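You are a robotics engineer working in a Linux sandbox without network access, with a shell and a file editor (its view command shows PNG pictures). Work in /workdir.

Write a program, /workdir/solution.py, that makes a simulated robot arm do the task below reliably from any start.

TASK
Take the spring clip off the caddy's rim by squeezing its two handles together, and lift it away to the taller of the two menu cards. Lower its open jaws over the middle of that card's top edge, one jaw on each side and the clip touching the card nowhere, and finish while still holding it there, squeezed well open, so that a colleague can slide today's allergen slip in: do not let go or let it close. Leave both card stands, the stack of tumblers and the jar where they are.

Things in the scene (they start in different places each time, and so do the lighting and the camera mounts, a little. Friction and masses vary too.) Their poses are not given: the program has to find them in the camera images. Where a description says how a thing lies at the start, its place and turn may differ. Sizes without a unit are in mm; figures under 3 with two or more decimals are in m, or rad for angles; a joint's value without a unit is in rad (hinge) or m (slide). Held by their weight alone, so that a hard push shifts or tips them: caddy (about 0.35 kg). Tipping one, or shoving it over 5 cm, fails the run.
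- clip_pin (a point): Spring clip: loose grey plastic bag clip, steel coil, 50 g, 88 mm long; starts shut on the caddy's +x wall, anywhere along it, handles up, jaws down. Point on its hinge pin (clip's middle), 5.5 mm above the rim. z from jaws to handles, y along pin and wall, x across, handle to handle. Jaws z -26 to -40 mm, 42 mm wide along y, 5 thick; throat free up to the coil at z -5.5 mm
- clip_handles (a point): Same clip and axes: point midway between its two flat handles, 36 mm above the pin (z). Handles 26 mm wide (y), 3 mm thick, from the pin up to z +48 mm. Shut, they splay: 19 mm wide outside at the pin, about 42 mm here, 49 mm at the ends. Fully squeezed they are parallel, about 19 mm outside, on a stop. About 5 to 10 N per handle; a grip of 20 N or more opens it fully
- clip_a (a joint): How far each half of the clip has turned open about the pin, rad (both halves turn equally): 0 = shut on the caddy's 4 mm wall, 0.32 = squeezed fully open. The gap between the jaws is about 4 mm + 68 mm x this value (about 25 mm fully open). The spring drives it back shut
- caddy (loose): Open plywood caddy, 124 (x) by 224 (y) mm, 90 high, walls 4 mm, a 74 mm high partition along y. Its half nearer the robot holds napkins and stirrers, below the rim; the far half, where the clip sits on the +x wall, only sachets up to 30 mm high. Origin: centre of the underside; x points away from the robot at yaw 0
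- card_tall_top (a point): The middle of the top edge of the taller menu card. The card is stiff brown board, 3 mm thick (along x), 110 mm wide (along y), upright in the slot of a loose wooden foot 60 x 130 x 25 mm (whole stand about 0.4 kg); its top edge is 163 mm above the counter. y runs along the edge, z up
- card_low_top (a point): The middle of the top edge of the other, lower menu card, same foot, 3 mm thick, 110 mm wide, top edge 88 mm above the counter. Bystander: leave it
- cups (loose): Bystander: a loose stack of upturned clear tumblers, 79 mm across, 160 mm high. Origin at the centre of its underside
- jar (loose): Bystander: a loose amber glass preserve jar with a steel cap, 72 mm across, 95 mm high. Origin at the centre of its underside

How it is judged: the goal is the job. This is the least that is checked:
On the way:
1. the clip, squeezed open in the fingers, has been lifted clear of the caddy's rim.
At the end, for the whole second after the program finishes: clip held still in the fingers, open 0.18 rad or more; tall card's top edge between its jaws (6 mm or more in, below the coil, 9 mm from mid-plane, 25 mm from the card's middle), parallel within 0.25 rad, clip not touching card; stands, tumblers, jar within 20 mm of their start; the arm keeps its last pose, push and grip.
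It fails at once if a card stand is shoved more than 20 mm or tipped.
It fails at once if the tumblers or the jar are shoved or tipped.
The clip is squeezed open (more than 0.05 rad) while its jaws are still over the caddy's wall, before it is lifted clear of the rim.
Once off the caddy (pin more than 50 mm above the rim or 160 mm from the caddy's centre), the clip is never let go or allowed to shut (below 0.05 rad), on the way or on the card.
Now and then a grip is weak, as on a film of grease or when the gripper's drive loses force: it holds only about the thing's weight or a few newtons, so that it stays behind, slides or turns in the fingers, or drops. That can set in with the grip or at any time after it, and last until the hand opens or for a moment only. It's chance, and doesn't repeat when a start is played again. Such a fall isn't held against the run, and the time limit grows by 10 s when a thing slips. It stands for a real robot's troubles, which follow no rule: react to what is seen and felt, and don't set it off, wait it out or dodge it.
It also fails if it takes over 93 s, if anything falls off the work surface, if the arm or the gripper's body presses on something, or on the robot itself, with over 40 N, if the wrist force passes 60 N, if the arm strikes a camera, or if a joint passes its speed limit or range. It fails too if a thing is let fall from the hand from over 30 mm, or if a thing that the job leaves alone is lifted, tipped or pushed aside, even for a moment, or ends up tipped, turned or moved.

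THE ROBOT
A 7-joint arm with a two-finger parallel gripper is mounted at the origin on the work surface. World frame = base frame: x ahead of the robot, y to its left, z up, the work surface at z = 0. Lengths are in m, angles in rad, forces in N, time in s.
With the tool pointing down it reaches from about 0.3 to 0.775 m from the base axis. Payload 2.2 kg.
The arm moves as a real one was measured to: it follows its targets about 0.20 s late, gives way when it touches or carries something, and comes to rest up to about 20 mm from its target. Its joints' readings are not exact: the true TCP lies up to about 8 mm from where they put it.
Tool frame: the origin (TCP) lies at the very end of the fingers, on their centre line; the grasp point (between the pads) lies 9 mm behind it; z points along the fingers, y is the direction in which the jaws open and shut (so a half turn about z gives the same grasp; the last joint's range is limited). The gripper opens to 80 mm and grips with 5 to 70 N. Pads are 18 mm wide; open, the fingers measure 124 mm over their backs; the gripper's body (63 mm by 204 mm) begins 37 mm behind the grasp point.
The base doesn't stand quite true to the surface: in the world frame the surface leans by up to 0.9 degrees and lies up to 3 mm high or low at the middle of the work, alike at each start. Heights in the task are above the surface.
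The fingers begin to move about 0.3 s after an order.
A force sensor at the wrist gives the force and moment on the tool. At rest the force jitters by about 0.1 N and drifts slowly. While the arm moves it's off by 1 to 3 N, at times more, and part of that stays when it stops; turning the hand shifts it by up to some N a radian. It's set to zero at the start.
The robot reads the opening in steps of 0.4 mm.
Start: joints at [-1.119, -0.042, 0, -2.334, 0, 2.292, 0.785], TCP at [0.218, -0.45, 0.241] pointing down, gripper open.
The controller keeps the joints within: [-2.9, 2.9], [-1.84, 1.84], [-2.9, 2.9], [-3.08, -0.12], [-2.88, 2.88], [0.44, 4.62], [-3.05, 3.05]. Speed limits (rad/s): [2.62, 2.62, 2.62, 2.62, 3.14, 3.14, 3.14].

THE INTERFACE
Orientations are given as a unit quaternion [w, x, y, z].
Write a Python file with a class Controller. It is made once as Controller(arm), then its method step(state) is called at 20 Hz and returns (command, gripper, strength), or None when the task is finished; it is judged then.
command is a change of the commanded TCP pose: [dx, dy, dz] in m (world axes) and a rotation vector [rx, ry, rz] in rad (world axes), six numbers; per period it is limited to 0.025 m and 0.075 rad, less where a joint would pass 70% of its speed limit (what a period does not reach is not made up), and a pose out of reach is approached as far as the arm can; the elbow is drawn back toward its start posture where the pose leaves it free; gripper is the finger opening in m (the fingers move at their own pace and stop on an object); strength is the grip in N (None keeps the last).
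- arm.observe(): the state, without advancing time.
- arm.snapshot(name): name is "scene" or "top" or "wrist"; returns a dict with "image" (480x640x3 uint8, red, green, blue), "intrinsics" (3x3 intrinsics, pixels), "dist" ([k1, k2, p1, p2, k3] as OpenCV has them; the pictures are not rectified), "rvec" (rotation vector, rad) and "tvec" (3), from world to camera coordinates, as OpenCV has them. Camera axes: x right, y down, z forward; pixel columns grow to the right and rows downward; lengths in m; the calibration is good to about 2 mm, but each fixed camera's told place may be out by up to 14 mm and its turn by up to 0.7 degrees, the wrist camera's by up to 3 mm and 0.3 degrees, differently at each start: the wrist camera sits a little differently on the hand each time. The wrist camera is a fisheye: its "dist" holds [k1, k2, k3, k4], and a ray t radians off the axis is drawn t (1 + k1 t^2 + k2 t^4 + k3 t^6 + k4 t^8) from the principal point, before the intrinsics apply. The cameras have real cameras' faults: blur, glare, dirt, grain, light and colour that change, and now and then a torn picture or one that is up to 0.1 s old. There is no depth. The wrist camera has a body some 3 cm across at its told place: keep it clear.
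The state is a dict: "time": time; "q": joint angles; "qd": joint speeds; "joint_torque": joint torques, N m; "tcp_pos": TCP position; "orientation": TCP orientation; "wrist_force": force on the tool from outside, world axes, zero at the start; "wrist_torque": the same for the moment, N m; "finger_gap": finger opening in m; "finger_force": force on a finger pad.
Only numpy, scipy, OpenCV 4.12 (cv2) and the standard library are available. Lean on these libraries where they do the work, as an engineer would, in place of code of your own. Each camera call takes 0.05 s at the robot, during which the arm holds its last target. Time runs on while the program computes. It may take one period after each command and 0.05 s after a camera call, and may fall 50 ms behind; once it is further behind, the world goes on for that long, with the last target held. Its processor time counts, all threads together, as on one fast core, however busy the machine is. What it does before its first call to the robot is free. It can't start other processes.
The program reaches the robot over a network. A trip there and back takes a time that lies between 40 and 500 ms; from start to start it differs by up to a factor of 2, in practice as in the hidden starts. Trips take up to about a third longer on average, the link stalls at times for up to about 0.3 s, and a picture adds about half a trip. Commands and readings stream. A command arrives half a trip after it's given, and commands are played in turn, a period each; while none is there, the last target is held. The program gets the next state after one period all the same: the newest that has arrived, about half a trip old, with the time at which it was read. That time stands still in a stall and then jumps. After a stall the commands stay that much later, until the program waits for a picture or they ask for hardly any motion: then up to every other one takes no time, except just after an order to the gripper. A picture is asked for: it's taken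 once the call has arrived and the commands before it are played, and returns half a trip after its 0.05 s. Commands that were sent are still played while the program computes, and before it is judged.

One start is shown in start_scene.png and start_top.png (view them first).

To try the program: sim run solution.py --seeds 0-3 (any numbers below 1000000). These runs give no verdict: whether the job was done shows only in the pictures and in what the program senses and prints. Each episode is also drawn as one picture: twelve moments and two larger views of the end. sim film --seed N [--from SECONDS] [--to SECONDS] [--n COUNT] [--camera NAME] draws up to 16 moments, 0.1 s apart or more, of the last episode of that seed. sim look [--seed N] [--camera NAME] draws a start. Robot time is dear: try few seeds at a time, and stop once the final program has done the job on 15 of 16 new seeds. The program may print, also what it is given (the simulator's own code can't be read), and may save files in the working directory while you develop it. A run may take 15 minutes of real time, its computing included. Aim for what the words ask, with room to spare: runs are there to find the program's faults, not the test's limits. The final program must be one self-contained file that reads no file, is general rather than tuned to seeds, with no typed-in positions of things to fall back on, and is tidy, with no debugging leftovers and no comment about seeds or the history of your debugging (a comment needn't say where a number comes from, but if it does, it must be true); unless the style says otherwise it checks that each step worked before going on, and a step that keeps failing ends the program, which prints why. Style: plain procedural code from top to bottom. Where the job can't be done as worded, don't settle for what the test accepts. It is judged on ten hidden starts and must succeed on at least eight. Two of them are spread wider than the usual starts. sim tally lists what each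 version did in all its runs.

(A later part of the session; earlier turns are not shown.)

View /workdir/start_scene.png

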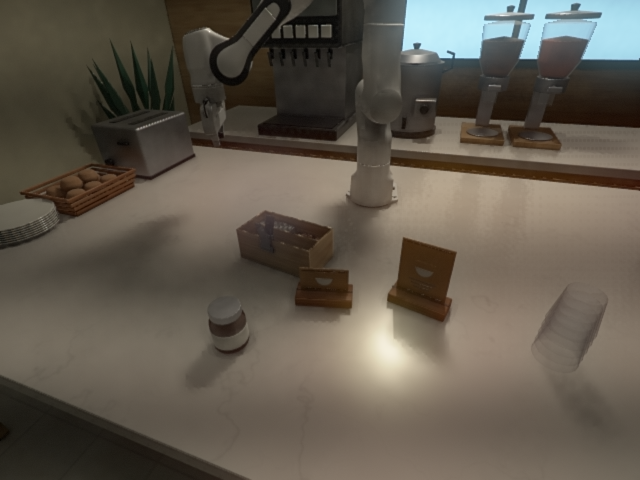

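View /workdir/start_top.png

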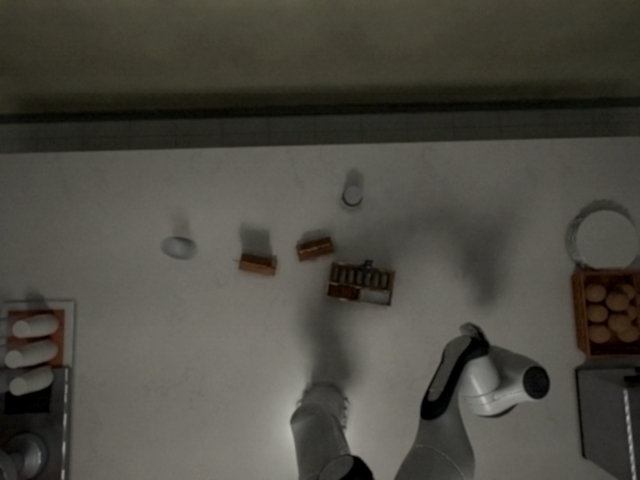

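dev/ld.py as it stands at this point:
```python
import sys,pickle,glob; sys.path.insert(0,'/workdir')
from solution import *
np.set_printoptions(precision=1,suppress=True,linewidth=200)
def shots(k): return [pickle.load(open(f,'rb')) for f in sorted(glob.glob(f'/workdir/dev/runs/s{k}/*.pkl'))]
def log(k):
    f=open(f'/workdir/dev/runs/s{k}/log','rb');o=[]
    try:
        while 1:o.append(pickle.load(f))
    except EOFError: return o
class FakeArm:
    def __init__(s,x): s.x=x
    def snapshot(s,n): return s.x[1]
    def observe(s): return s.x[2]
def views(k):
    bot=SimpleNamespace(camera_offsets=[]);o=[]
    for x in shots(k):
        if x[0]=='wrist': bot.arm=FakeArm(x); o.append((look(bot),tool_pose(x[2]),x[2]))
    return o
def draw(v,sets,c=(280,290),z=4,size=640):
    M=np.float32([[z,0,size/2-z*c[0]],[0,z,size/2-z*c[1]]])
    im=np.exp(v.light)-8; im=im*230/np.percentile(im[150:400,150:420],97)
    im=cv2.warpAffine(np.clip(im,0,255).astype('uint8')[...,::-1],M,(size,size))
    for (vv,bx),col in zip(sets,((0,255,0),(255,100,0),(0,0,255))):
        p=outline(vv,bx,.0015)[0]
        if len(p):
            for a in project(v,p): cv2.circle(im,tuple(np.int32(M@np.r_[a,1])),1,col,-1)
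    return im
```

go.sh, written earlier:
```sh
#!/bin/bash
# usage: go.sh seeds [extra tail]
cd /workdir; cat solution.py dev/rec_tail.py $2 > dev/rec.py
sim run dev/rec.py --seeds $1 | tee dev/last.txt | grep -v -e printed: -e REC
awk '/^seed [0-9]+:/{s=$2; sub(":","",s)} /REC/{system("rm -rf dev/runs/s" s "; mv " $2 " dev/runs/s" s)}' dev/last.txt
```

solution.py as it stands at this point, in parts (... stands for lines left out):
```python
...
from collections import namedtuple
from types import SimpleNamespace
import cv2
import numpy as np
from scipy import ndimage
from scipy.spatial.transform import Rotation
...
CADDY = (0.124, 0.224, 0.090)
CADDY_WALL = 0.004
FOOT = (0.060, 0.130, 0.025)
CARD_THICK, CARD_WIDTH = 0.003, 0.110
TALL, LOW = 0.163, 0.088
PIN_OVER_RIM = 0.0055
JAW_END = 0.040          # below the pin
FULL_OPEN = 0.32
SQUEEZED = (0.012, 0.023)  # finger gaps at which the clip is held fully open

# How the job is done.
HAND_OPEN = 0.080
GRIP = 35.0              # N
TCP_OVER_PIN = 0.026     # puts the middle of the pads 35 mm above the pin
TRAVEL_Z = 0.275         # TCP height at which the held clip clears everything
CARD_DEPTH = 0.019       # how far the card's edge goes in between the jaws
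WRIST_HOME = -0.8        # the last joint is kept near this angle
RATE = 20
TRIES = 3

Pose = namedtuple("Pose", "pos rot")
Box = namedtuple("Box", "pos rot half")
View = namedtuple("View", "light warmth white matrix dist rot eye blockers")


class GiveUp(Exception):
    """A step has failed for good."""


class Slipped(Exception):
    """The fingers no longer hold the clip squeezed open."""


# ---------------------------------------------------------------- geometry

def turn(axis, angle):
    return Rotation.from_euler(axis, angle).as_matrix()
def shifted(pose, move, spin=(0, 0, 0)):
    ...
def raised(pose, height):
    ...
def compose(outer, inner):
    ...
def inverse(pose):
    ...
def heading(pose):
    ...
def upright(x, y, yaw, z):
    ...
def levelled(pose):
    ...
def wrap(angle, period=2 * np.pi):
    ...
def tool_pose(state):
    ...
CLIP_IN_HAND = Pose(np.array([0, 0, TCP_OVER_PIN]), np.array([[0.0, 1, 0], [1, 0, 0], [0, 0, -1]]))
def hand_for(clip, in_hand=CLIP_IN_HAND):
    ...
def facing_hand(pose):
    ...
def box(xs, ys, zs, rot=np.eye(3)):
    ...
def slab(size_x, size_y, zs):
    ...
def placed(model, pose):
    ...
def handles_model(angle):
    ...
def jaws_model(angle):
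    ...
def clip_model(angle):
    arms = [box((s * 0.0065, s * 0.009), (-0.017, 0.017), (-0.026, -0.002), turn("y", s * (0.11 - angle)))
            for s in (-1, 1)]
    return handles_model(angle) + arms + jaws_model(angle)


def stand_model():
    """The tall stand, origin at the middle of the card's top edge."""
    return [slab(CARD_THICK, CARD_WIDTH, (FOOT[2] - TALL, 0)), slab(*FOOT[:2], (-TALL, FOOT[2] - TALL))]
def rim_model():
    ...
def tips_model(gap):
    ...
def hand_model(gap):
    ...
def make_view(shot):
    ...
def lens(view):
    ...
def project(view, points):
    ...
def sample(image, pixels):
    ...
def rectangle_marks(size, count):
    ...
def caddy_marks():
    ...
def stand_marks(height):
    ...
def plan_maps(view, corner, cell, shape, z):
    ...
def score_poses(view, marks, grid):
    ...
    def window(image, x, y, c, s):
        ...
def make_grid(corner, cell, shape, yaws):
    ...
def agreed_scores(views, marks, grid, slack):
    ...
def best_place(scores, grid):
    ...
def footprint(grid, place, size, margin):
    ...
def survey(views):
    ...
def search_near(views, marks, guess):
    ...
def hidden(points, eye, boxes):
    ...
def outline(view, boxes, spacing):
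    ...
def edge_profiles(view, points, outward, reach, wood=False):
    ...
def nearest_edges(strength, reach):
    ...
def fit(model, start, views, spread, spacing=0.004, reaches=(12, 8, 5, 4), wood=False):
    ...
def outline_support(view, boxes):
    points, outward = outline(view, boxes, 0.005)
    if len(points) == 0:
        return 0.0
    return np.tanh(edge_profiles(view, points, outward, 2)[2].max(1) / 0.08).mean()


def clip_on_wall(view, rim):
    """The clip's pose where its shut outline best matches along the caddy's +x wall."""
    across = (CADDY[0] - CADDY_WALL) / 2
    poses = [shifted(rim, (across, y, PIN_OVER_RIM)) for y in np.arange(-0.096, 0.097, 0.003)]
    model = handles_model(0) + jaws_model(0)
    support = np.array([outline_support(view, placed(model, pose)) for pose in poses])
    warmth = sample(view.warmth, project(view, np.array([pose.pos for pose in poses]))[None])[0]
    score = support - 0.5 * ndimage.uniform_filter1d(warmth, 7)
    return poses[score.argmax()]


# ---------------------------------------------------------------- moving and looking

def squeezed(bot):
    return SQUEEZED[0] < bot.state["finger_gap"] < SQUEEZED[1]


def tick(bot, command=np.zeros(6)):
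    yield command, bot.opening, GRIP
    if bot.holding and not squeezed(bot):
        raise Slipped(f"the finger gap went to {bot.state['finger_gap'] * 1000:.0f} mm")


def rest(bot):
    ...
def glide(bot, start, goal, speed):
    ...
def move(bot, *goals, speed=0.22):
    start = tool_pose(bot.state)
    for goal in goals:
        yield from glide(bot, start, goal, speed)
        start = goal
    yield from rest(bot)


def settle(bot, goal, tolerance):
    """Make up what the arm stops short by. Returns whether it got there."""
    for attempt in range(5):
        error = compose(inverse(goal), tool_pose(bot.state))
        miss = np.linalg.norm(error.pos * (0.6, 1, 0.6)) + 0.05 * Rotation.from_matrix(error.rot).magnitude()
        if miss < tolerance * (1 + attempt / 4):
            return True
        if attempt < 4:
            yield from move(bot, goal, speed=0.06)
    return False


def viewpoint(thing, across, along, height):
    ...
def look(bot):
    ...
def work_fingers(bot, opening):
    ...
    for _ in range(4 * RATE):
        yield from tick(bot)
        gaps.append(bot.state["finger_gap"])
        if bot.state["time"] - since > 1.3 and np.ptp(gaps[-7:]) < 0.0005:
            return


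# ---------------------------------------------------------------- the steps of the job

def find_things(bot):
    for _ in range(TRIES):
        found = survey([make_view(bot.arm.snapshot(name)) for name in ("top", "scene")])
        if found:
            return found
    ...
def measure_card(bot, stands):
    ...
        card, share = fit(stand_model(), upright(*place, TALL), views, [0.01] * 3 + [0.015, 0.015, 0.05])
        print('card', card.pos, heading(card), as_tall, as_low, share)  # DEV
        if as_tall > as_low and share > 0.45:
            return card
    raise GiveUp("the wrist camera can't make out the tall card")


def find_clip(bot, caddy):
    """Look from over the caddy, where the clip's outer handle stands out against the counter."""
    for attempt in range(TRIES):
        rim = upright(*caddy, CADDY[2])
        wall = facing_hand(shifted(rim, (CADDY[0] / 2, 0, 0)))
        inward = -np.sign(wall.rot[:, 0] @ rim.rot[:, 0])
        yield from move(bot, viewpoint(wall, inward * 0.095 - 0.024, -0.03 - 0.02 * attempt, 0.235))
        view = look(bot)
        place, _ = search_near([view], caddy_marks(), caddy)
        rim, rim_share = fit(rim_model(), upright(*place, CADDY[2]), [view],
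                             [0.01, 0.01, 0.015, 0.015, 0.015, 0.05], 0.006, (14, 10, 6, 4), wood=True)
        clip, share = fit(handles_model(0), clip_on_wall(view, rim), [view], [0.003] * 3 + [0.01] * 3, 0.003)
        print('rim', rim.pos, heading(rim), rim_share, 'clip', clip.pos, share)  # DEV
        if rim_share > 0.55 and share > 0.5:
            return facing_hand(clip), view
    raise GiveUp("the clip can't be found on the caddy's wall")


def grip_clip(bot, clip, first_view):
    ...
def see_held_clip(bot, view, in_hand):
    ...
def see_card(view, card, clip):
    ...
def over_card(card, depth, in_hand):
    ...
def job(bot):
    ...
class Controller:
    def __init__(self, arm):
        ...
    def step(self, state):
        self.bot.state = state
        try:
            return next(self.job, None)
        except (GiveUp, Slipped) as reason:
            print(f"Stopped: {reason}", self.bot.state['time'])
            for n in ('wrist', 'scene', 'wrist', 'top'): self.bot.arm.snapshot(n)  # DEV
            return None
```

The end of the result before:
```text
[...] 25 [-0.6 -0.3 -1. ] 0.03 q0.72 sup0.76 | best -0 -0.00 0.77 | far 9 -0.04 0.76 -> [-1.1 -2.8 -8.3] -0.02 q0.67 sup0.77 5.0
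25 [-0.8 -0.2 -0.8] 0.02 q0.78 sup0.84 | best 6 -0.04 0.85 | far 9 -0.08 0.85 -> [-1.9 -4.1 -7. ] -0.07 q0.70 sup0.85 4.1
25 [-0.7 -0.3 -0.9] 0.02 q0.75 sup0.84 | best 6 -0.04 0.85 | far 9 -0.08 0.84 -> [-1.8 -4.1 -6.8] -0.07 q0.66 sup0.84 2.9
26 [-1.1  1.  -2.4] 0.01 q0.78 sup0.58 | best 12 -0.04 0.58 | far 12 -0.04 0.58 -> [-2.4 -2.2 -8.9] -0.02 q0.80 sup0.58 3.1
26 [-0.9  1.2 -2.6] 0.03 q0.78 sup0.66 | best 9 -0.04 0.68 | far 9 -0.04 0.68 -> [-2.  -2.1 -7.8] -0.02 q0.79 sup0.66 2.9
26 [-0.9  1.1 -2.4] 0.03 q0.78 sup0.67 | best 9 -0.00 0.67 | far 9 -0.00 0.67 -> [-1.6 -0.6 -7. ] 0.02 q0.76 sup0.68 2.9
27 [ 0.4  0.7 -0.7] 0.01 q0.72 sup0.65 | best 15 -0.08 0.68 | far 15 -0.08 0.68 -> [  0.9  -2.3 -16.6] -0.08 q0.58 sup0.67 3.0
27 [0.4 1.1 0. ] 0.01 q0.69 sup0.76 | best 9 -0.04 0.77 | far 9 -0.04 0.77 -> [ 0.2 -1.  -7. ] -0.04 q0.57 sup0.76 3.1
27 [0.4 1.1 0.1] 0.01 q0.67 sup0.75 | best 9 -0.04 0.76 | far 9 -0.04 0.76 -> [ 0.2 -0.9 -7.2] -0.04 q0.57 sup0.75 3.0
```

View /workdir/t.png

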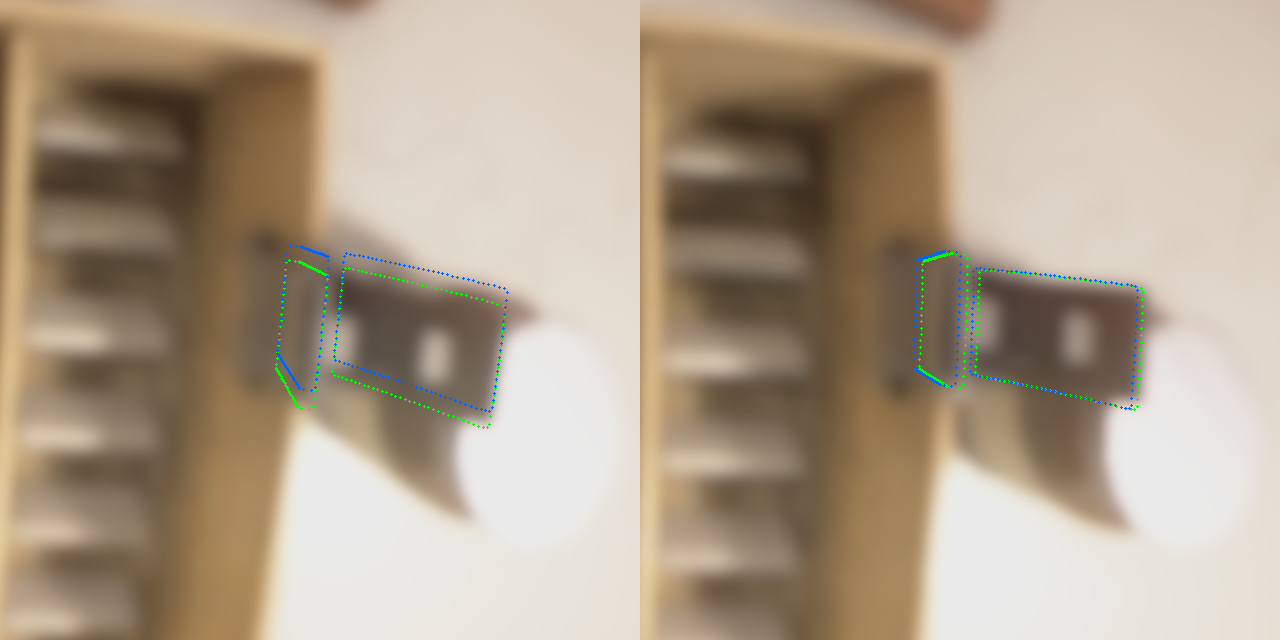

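```bash
cd /workdir/dev; cat > a11.py <<'E'
from ld import *
import time
o=[]
stop=[box((-.0065,.0065),(-.005,.005),(.027,.035))]
m=clip_model(.32)+stop
SP=[0.002, 0.002, 0.003, 0.03, 0.01, 0.01]
for k in (1,7,20,21,22,23,24,25,26,27):
  V=[x for x in views(k) if x[2]['finger_gap']<.03]
  for n,(v,t,s) in enumerate((V[0],V[-2],V[-1])):
    st=shifted(compose(t,CLIP_IN_HAND),(0,0,-.005))
    v=v._replace(blockers=v.blockers[:3]+placed(tips_model(.021),t))
    r=[]
    for dz in(.018,.012,.006,0,-.006,-.012,-.018):
        p,q=fit(m,shifted(st,(0,0,dz)),[v],SP,.002,(6,4,3)); e=compose(inverse(st),p); r.append('%5.1f:%.2f'%(e.pos[2]*1e3,q))
        if dz==0 and n==1: o.append(draw(v,[(v,placed(m,p))],(272,305),3,480))
    print(k,*r)
cv2.imwrite('../t.png',np.vstack([np.hstack(o[2:6]),np.hstack(o[6:])]))
E
python3 a11.py
```

View /workdir/t.png

```text
1  17.5:0.54  13.1:0.51   4.0:0.62  -0.3:0.64  -4.8:0.66 -11.3:0.52 -17.9:0.44
1  18.2:0.45  10.5:0.50   3.1:0.62  -1.4:0.74  -5.5:0.78 -10.7:0.64 -17.7:0.51
1  18.2:0.43  12.5:0.50   3.6:0.62  -1.3:0.70  -5.4:0.76 -12.6:0.56 -19.0:0.55
7  17.6:0.40  11.4:0.32   5.2:0.66  -0.2:0.69  -4.0:0.47 -12.1:0.40 -18.3:0.38
7  18.5:0.33  10.5:0.43   5.4:0.39   0.3:0.77  -5.0:0.49 -11.6:0.42 -16.3:0.39
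7  18.3:0.31  10.5:0.28   5.1:0.48   0.4:0.78  -6.2:0.51 -11.4:0.40 -16.3:0.42
20  18.6:0.38  11.6:0.54   6.1:0.56  -1.2:0.75  -5.3:0.73 -10.6:0.63 -18.1:0.57
20  17.8:0.52  12.5:0.40   4.3:0.49  -2.3:0.69  -5.1:0.74  -9.6:0.64 -16.7:0.53
20  18.6:0.54  13.0:0.44   5.4:0.44  -2.2:0.68  -5.0:0.73  -9.2:0.64 -16.9:0.51
21  18.1:0.48  11.7:0.49   5.6:0.53  -0.3:0.69  -4.6:0.63  -9.5:0.63 -17.2:0.56
21  18.5:0.47  11.5:0.48   3.5:0.74  -0.1:0.76  -4.1:0.68  -9.9:0.59 -17.1:0.52
21  18.6:0.52  11.6:0.58   6.2:0.57   0.0:0.77  -4.2:0.69  -9.1:0.62 -17.1:0.56
22  17.3:0.46  11.6:0.52   3.3:0.70  -1.0:0.73  -4.0:0.76 -12.2:0.62 -17.7:0.64
22  16.7:0.42   9.9:0.54   4.0:0.62  -2.0:0.72  -4.3:0.71 -10.8:0.52 -18.4:0.55
22  16.2:0.47  10.1:0.58   4.9:0.63  -1.5:0.72  -4.2:0.70 -11.7:0.54 -18.3:0.59
23  18.3:0.42  11.6:0.50   5.1:0.61  -0.6:0.69  -4.1:0.68  -8.2:0.64 -18.6:0.49
23  18.1:0.30  12.4:0.21   3.7:0.62  -0.6:0.79  -3.8:0.74 -10.2:0.53 -17.6:0.45
23  18.3:0.37  13.6:0.28   4.8:0.60  -0.8:0.74  -4.4:0.69  -9.9:0.58 -16.1:0.44
24  18.7:0.48   9.6:0.56   4.0:0.69  -1.0:0.70  -4.3:0.65 -12.8:0.49 -17.2:0.48
24  17.7:0.53   9.9:0.63   4.8:0.67  -0.8:0.82  -4.3:0.77 -10.3:0.61 -19.6:0.55
24  17.8:0.45   9.9:0.61   4.7:0.80  -0.5:0.80  -4.2:0.71 -10.9:0.57 -19.6:0.57
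25  19.5:0.60  11.3:0.58   4.4:0.58  -0.7:0.71  -5.7:0.61 -11.3:0.54 -16.1:0.52
25  16.8:0.44   9.9:0.57   3.4:0.75  -1.2:0.79  -3.7:0.77 -10.9:0.59 -19.6:0.56
25  16.8:0.41   9.8:0.59   3.3:0.69  -1.3:0.78  -3.7:0.74 -11.9:0.50 -19.7:0.59
26  17.9:0.44  11.7:0.49   2.7:0.66  -0.8:0.70  -4.8:0.83 -12.6:0.55 -16.8:0.50
26  17.1:0.42   8.6:0.54   3.0:0.67  -2.6:0.81  -5.0:0.82  -9.7:0.65 -17.3:0.47
26  17.7:0.37   9.1:0.46   2.6:0.64  -1.4:0.71  -4.9:0.81 -11.2:0.55 -17.5:0.52
27  17.3:0.58  12.5:0.61   3.0:0.69  -0.4:0.73  -4.4:0.64 -10.3:0.59 -19.3:0.66
27  16.8:0.42   9.6:0.50   4.5:0.65  -0.2:0.70  -3.5:0.64 -10.0:0.48 -18.6:0.43
27  16.2:0.46   9.5:0.57   4.7:0.66  -0.1:0.70  -3.6:0.63  -9.6:0.48 -19.0:0.46
```

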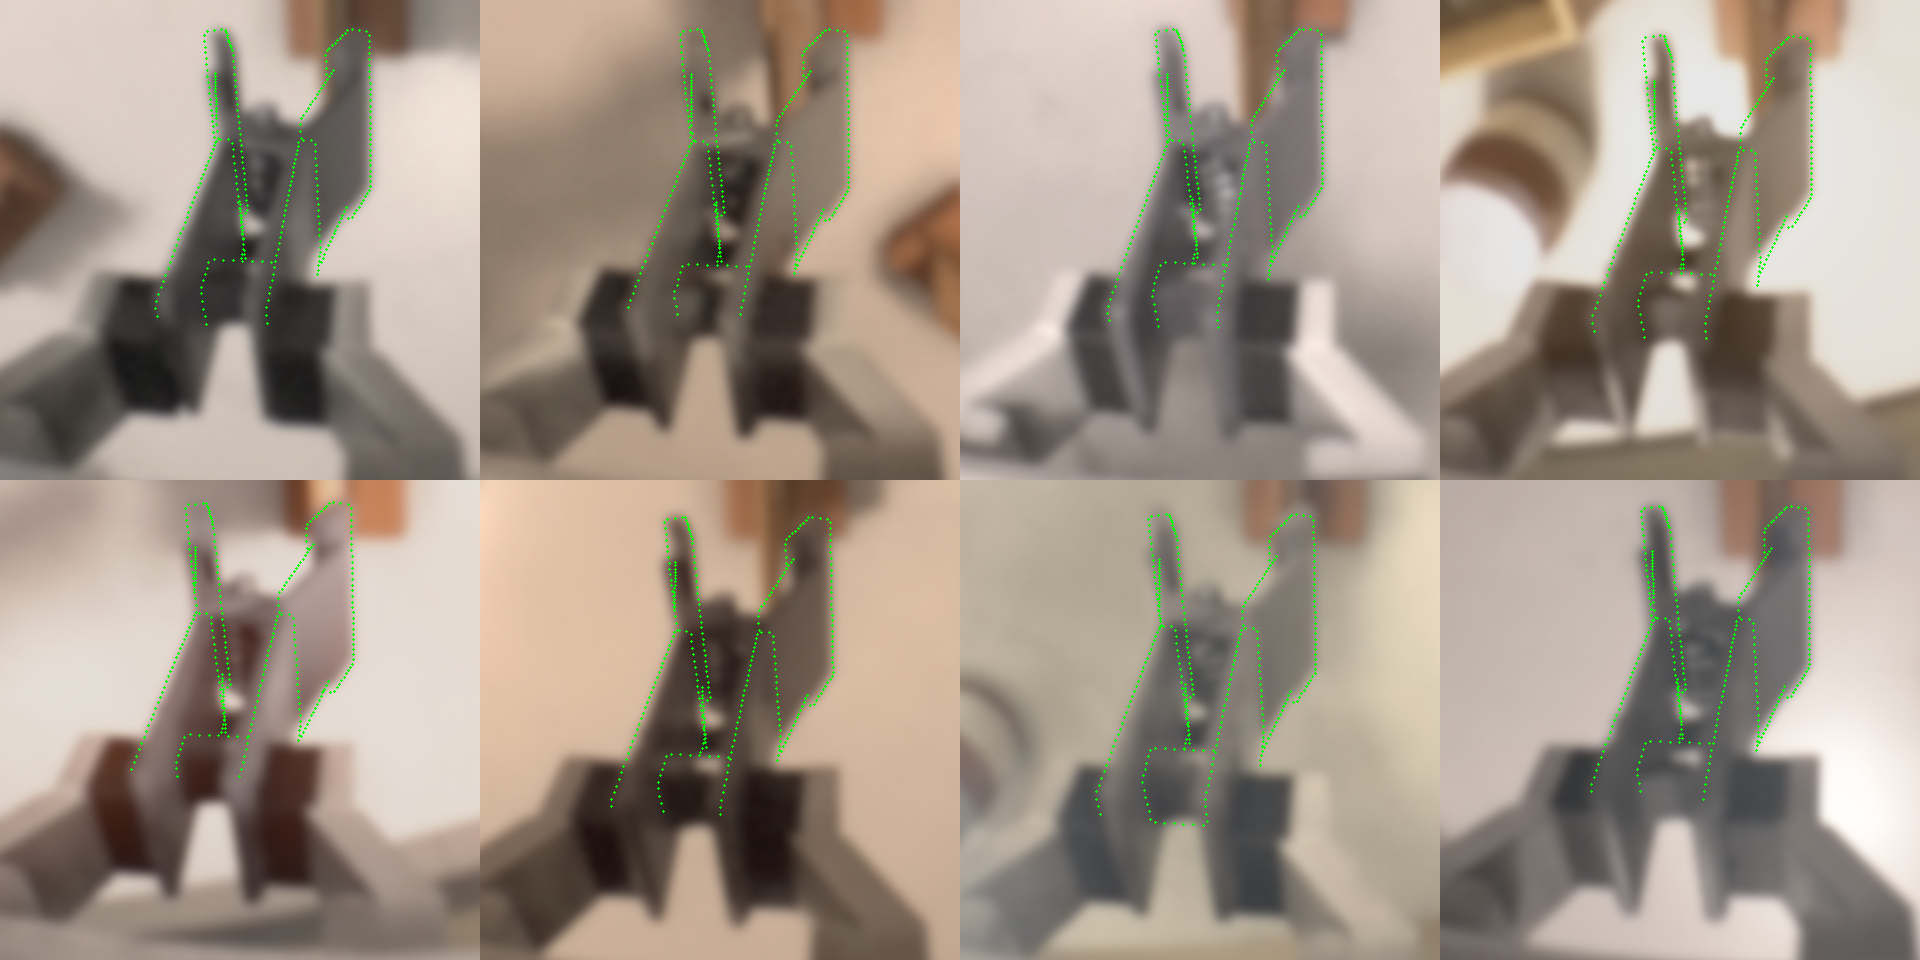

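```bash
cd /workdir; python3 - <<'E'
s=open('solution.py').read()
def rep(a,b):
    global s
    assert s.count(a)==1,a
    s=s.replace(a,b)
rep('''TCP_OVER_PIN = 0.026     # puts the middle of the pads 35 mm above the pin
TRAVEL_Z = 0.275         # TCP height at which the held clip clears everything
CARD_DEPTH = 0.019       # how far the card's edge goes in between the jaws
''','''TCP_OVER_PIN = 0.029     # with the clip squeezed open
HANDLE_RISE = 0.005      # how much longer the handles stand when they straighten
TEST_LIFT = 0.025        # leaves the jaws astride the edge that the clip sat on
CARRY_CLEARANCE = 0.045  # of the jaws over the tall card, the highest thing to pass
CARD_DEPTH = 0.018       # how far the card's edge goes in between the jaws
BUMP = 8.0               # N
''')
rep("TRIES = 3\n","TRIES = 3\nGRIPS = 4\n")
rep('''class Slipped(Exception):
    """The fingers no longer hold the clip squeezed open."""''','''class BadGrip(Exception):
    """The fingers did not get the clip squeezed open, or did not keep it so."""''')
rep("    return handles_model(angle) + arms + jaws_model(angle)","    return handles_model(angle) + arms + jaws_model(angle)\n\n\ndef open_clip_model():\n    stop = slab(0.013, 0.008, (0.028, 0.034))\n    return clip_model(FULL_OPEN) + [stop]")
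a=s.index("def clip_on_wall"); b=s.index("# ---------------------------------------------------------------- moving")
s=s[:a]+'''def fit_shut_clip(start, views):
    return fit(handles_model(0), start, views, [0.003] * 3 + [0.01] * 3, 0.003, (6, 5, 4))


def clip_on_edge(view, edge, length, lifts):
    """Search along an edge for the shut clip, seated or pulled up by one of `lifts`."""
    model = handles_model(0) + jaws_model(0)
    along = np.arange(0.015 - length / 2, length / 2 - 0.014, 0.003)
    seats = [shifted(edge, (0, y, 0)) for y in along]
    warmth = sample(view.warmth, project(view, np.array([seat.pos for seat in seats]))[None])[0]
    greyness = -0.5 * ndimage.uniform_filter1d(warmth, 7)
    fits = []
    for lift in lifts:
        poses = [raised(seat, PIN_OVER_RIM + lift) for seat in seats]
        support = np.array([outline_support(view, placed(model, pose)) for pose in poses])
        fits.append(fit_shut_clip(poses[(support + greyness).argmax()], [view]))
    return max(fits, key=lambda result: result[1])


def see_held_clip(view, tool):
    """The open clip's pose in the tool frame, allowing for a slide down the pads."""
    view = view._replace(blockers=placed(tips_model(0.02), tool))
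    fits = []
    for slide in (0, 0.006, 0.012, 0.018):
        start = shifted(compose(tool, CLIP_IN_HAND), (0, 0, -slide))
        clip, share = fit(open_clip_model(), start, [view], [0.002, 0.002, 0.003, 0.03, 0.01, 0.01], 0.002, (6, 4, 3))
        fits.append((share - 6 * slide, clip))
    score, clip = max(fits, key=lambda result: result[0])
    e = compose(inverse(CLIP_IN_HAND), compose(inverse(tool), clip))  # DEV
    print('  held', (e.pos * 1000).round(1), Rotation.from_matrix(e.rot).as_rotvec().round(2), np.round([f[0] for f in fits], 2))  # DEV
    return compose(inverse(tool), clip) if score > 0.4 else CLIP_IN_HAND


def see_card(view, card, clip):
    """The card's pose, refined in a picture taken from above it with the clip in the hand."""
    view = view._replace(blockers=view.blockers + placed([slab(0.046, 0.05, (-0.044, 0.03))], clip))
    seen, share = fit(stand_model(), card, [view], [0.003, 0.003, 0.002, 0.005, 0.005, 0.02], 0.003, (8, 5, 4))
    print('  card', ((seen.pos - card.pos) @ card.rot * 1000).round(1), round(share, 2))  # DEV
    return seen if share > 0.5 else None


def creep(before, after, tool):
    """How many pixels the clip's middle has moved between two wrist pictures; `tool` is the pose at the second."""
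    u, v = project(after, compose(tool, shifted(CLIP_IN_HAND, (0, 0, 0.012))).pos[None])[0].round().astype(int)
    old, new = (view.light - cv2.GaussianBlur(view.light, (0, 0), 4) for view in (before, after))
    match = cv2.matchTemplate(new[v - 50:v + 50, u - 20:u + 20], old[v - 30:v + 30, u - 15:u + 15], cv2.TM_CCOEFF_NORMED)
    print('  creep', np.subtract(cv2.minMaxLoc(match)[3], (5, 20)), round(match.max(), 2))  # DEV
    return np.linalg.norm(np.subtract(cv2.minMaxLoc(match)[3], (5, 20)))


'''+s[b:]
rep('''    yield command, bot.opening, GRIP
    if bot.holding and not squeezed(bot):
        raise Slipped(f"the finger gap went to {bot.state['finger_gap'] * 1000:.0f} mm")
''','''    """Send one command. If the hold on the clip changes, stop and see whether the fingers regain it."""
    yield command, bot.opening, GRIP
    if bot.holding and not squeezed(bot):
        yield from squeeze(bot)
''')
rep('''def settle(bot, goal, tolerance):
    """Make up what the arm stops short by. Returns whether it got there."""
    for attempt in range(5):
''','''def bumped(bot, free_force):
    return np.linalg.norm(np.subtract(bot.state["wrist_force"], free_force)) > BUMP


def settle(bot, goal, tolerance, free_force):
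    """Make up what the arm stops short by. Returns whether it got there without pressing on anything."""
    for attempt in range(5):
        if bumped(bot, free_force):
            return False
''')
rep('''# ---------------------------------------------------------------- the steps''','''def squeeze(bot):
    bot.holding = False
    yield from work_fingers(bot, 0.0)
    if not squeezed(bot):
        raise BadGrip(f"the fingers stand {bot.state['finger_gap'] * 1000:.0f} mm apart")
    bot.holding = True


# ---------------------------------------------------------------- the steps''')
a=s.index("def find_clip("); b=s.index("class Controller")
s=s[:a]+'''def find_clip_on_caddy(bot, caddy, lifts):
    """Look from over the caddy, where the clip's outer handle stands out against the counter."""
    to_wall = ((CADDY[0] - CADDY_WALL) / 2, 0, 0)
    for inset, along in ((0.095, -0.03), (0.075, -0.07), (0.11, 0.0)):
        rim = upright(*caddy, CADDY[2])
        wall = facing_hand(shifted(rim, to_wall))
        inward = -np.sign(wall.rot[:, 0] @ rim.rot[:, 0])
        yield from move(bot, viewpoint(wall, inward * inset - CAMERA_ASIDE, along, 0.235))
        view = look(bot)
        caddy, _ = search_near([view], caddy_marks(), caddy)
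        rim, rim_share = fit(rim_model(), upright(*caddy, CADDY[2]), [view],
                             [0.01, 0.01, 0.015, 0.015, 0.015, 0.05], 0.006, (14, 10, 6, 4), wood=True)
        clip, share = clip_on_edge(view, shifted(rim, to_wall), CADDY[1], lifts)
        print('rim', rim.pos, round(heading(rim), 2), round(rim_share, 2), 'clip', clip.pos, round(share, 2))  # DEV
        if rim_share > 0.55 and share > 0.55:
            return facing_hand(clip), view
    raise GiveUp("the clip is not to be seen on the caddy's wall")


def find_clip_on_card(bot, card, lifts):
    for across in (0.07, -0.12):
        yield from move(bot, viewpoint(card, across, -0.03, card.pos[2] + 0.13))
        view = look(bot)
        clip, share = clip_on_edge(view, card, CARD_WIDTH, lifts)
        print('on card', clip.pos, round(share, 2))  # DEV
        if share > 0.55:
            return clip, view
    raise GiveUp("the clip has fallen and is not to be seen on the card")


def grasp_for(clip):
    return raised(hand_for(levelled(clip)), -HANDLE_RISE)


def grip_clip(bot, clip, first_view):
    """Bring the open fingers down beside the handles and squeeze the clip open."""
    yield from move(bot, raised(grasp_for(clip), 0.05))
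    clip, share = fit_shut_clip(clip, [first_view, look(bot)])
    print('hover', bot.state['time'], clip.pos, round(share, 2))  # DEV
    if share < 0.45:
        raise BadGrip("the clip is not where it seemed to be")
    free_force = bot.state["wrist_force"]
    yield from settle(bot, raised(grasp_for(clip), 0.045), 0.007, free_force)
    yield from move(bot, grasp_for(clip), speed=0.06)
    closer, share = fit_shut_clip(clip, [look(bot)])
    print('at', bot.state['time'], ((closer.pos - clip.pos) @ clip.rot * 1000).round(1), round(share, 2))  # DEV
    if not (yield from settle(bot, grasp_for(closer if share > 0.55 else clip), 0.0015, free_force)):
        raise BadGrip("the fingers can't get down beside the handles")
    yield from squeeze(bot)
    print('gripped', bot.state['time'], bot.state['finger_gap'])  # DEV


def test_lift(bot):
    """Lift a little and check that the clip comes along; if it slides, seat it again."""
    before, seated = look(bot), tool_pose(bot.state)
    yield from move(bot, raised(seated, TEST_LIFT), speed=0.04)
    after = look(bot)
    if creep(before, after, tool_pose(bot.state)) > 2.5:
        yield from move(bot, raised(seated, 0.003), speed=0.04)
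        raise BadGrip("the clip slides in the fingers")


def over_card(card, depth, in_hand=CLIP_IN_HAND):
    """The hand pose that has the card's edge `depth` in between the jaws."""
    return hand_for(raised(levelled(card), JAW_END - depth), in_hand)


def carry(bot, card):
    here, goal = tool_pose(bot.state), over_card(card, -CARRY_CLEARANCE)
    yield from glide(bot, here, raised(here, goal.pos[2] - here.pos[2]), 0.12)
    yield from glide(bot, raised(here, goal.pos[2] - here.pos[2]), goal, 0.2)
    yield from rest(bot)


def see_clip_and_card(bot, card):
    for _ in range(TRIES):
        view = look(bot)
        tool = tool_pose(bot.state)
        in_hand = see_held_clip(view, tool)
        seen = see_card(view, card, compose(tool, in_hand))
        if seen:
            return in_hand, seen
    raise GiveUp("the card is not to be seen under the clip")


def lower_over_card(bot, card):
    """Go down in short stages, each of which also makes up the sideways error of the one before."""
    in_hand, card = see_clip_and_card(bot, card)
    free_force = bot.state["wrist_force"]
    for depth in (-0.018, -0.008):
        yield from move(bot, over_card(card, depth, in_hand), speed=0.05)
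    if not (yield from settle(bot, over_card(card, -0.008, in_hand), 0.003, free_force)):
        raise GiveUp("the clip can't be lined up with the card")
    for depth in (0.005, CARD_DEPTH):
        goal = over_card(card, depth, in_hand)
        yield from move(bot, goal, speed=0.04)
        print('down', depth, ((tool_pose(bot.state).pos - goal.pos) @ goal.rot * 1000).round(1))  # DEV
        if bumped(bot, free_force):
            break
    for _ in range(TRIES):
        yield from settle(bot, over_card(card, CARD_DEPTH, in_hand), 0.0015, free_force)
        if bumped(bot, free_force):
            yield from move(bot, over_card(card, -CARRY_CLEARANCE), speed=0.05)
            return False
        in_hand, card = see_clip_and_card(bot, card)
        yield from tick(bot)
        across, along, height = compose(inverse(compose(tool_pose(bot.state), in_hand)), card).pos
        print('final', bot.state['time'], np.round([across * 1000, along * 1000, (height + JAW_END) * 1000], 1))  # DEV
        if abs(across) < 0.003 and abs(along) < 0.008 and abs(height + JAW_END - CARD_DEPTH) < 0.005:
            return True
    raise GiveUp("the clip won't stay centred on the card")


def place_clip(bot, card):
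    for _ in range(TRIES):
        if (yield from lower_over_card(bot, card)):
            return
    raise GiveUp("the clip keeps running into something over the card")


def let_go(bot, seat, card):
    """Open the hand and rise, unless that would drop the clip. Returns whether the card is the edge to look on."""
    tool = tool_pose(bot.state)
    pin = compose(tool, CLIP_IN_HAND).pos
    at_card = np.linalg.norm(pin - card.pos) < np.linalg.norm(pin - seat.pos)
    offset = pin - (card if at_card else seat).pos
    astride = np.linalg.norm(offset[:2]) < 0.05 and offset[2] < JAW_END - 0.004
    pinched = bot.opening == 0 and bot.state["finger_gap"] > SQUEEZED[0]
    if pinched and not astride:
        raise GiveUp("the grip is too weak to keep the clip open, and there is no edge under it to leave it on")
    bot.holding = False
    yield from work_fingers(bot, HAND_OPEN)
    if astride:
        yield from move(bot, raised(tool, 0.06), speed=0.1)
    return at_card


def job(bot):
    caddy, stands = find_things(bot)
    card = yield from measure_card(bot, stands)
    on_card, lifts = False, (0,)
    for _ in range(GRIPS):
        if on_card:
            clip, view = yield from find_clip_on_card(bot, card, lifts)
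        else:
            clip, view = yield from find_clip_on_caddy(bot, caddy, lifts)
        try:
            yield from grip_clip(bot, clip, view)
            yield from test_lift(bot)
            yield from carry(bot, card)
            yield from place_clip(bot, card)
            print("The clip is held open over the tall card.")
            return
        except BadGrip as trouble:
            print(f"Bad grip: {trouble}.")
        on_card = yield from let_go(bot, raised(clip, -PIN_OVER_RIM), card)
        lifts = (0, 0.006, 0.012, 0.018, 0.024, 0.03)
    raise GiveUp(f"no firm grip on the clip in {GRIPS} tries")


'''+s[b:]
rep("WRIST_HOME =","CAMERA_ASIDE = 0.024     # the wrist camera's offset from the fingers' centre line, along tool y\nWRIST_HOME =")
rep("except (GiveUp, Slipped) as reason:","except GiveUp as reason:")
rep('''print(f"Stopped: {reason}", self.bot.state['time'])
            for n in ('wrist', 'scene', 'wrist', 'top'): self.bot.arm.snapshot(n)  # DEV''','''print(f"Stopped: {reason}.")''')
open('solution.py','w').write(s)
E
dev/go.sh 30-33 | grep -v -e drawn
```

```text
seed 30: ran (46.16 s, 1.12 s of it while the program computed)
  peaks (forces smoothed over 0.04 s; joint_speed as a share of its limit): {'wrist_N': 5.3, 'joint_speed': 0.27}
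    card [0.5293 0.2288 0.1637] 1.7914165211809827 1.0269525 0.8589894 0.8015463917525774
    rim [ 0.3772 -0.3223  0.0998] -0.05 0.96 clip [ 0.4402 -0.2799  0.1047] 0.62
    hover 21.1833 [ 0.4417 -0.28    0.104 ] 0.71
    at 24.5167 [-0.1  0.8 -0.2] 0.75
    gripped 26.275 0.015867000000000003
      creep [0 0] 0.88
      held [1.1 0.4 0.1] [ 0.   -0.01 -0.  ] [0.77 0.62 0.47 0.4 ]
      card [-1.5 -1.5  0.4] 0.76
    down 0.005 [ 0.2 -0.  -0.1]
    down 0.018 [ 0.1  0.  -0.1]
      held [1.1 0.1 0.2] [-0.   -0.01 -0.  ] [0.76 0.64 0.43 0.41]
      card [2.  1.1 0.2] 0.83
    final 44.4417 [ 1.9  1.5 18. ]
    The clip is held open over the tall card.
seed 31: ran (46.54 s, 1.08 s of it while the program computed)
  peaks (forces smoothed over 0.04 s; joint_speed as a share of its limit): {'wrist_N': 5.05, 'joint_speed': 0.29}
    card [0.6408 0.0558 0.1679] 1.2167782099621933 0.9296117 0.7475474 0.8527131782945736
    rim [ 0.4038 -0.3519  0.1014] -0.05 0.91 clip [ 0.4619 -0.4094  0.1079] 0.79
    hover 21.7833 [ 0.4612 -0.4085  0.1094] 0.81
    at 24.5 [-0.2  1.2 -0.7] 0.79
    gripped 27.3417 0.015498000000000001
      creep [0 0] 0.85
      held [ 0.9 -0.1 -1.4] [ 0.02  0.   -0.  ] [0.76 0.68 0.58 0.34]
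      card [ 1.1 -2.4  0.1] 0.85
    down 0.005 [ 0.6 -0.3 -0.6]
    down 0.018 [ 0.2 -0.1  0.4]
      held [ 0.9 -0.5 -1.5] [ 0.01  0.   -0.  ] [0.75 0.69 0.59 0.36]
      card [1.1 1.3 0. ] 0.88
    final 44.675 [ 1.   1.7 18.4]
    The clip is held open over the tall card.
seed 32: ran (48.3 s, 0.91 s of it while the program computed)
  peaks (forces smoothed over 0.04 s; joint_speed as a share of its limit): {'wrist_N': 5.77, 'joint_speed': 0.33}
    card [0.6616 0.2942 0.1668] 1.8187408258860402 1.0707297 0.88234806 0.8556701030927835
    rim [ 0.418  -0.2531  0.1027] -0.51 0.96 clip [ 0.4982 -0.2324  0.109 ] 0.82
    hover 23.125 [ 0.4982 -0.2322  0.109 ] 0.73
    at 25.65 [-0.   0.1  0.3] 0.64
    gripped 28.45 0.015498000000000001
      creep [1 0] 0.85
      held [ 1.5 -0.1 -2.2] [-0.01 -0.   -0.  ] [0.6  0.58 0.46 0.42]
      card [-0.3 -1.5  0.2] 0.88
    down 0.005 [ 0.7 -0.2 -0.7]
    down 0.018 [ 0.3 -0.   0.2]
      held [ 1.6 -0.2 -2.3] [-0.01 -0.   -0.  ] [0.62 0.58 0.45 0.31]
      card [ 1.8  1.1 -0. ] 0.89
    final 46.3917 [ 1.7  1.2 18.2]
    The clip is held open over the tall card.
seed 33: ran (38.38 s, 0.82 s of it while the program computed)
  peaks (forces smoothed over 0.04 s; joint_speed as a share of its limit): {'wrist_N': 4.66, 'joint_speed': 0.36}
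    card [0.4496 0.0432 0.166 ] 0.8691583835809309 1.0843947 0.92658824 0.8212435233160622
    rim [ 0.5549 -0.203   0.1023] -0.22 0.95 clip [ 0.6106 -0.2331  0.1081] 0.88
    hover 16.45 [ 0.6093 -0.2312  0.1105] 0.82
    at 18.5833 [ 0.4 -0.6  0.2] 0.64
    gripped 21.975 0.015498000000000001
      creep [0 0] 0.96
      held [ 1.3 -0.1 -1.4] [-0.  0. -0.] [0.73 0.68 0.58 0.38]
      card [ 2.6 -2.1  0.3] 0.87
    down 0.005 [-0.4  0.1 -0. ]
    down 0.018 [-0.3 -0.  -0.1]
      held [ 1.3 -0.1 -1.1] [ 0. -0. -0.] [0.74 0.66 0.54 0.4 ]
      card [1.1 2.5 0.4] 0.87
    final 36.7 [ 0.9  2.8 17.8]
    The clip is held open over the tall card.
4 run
```

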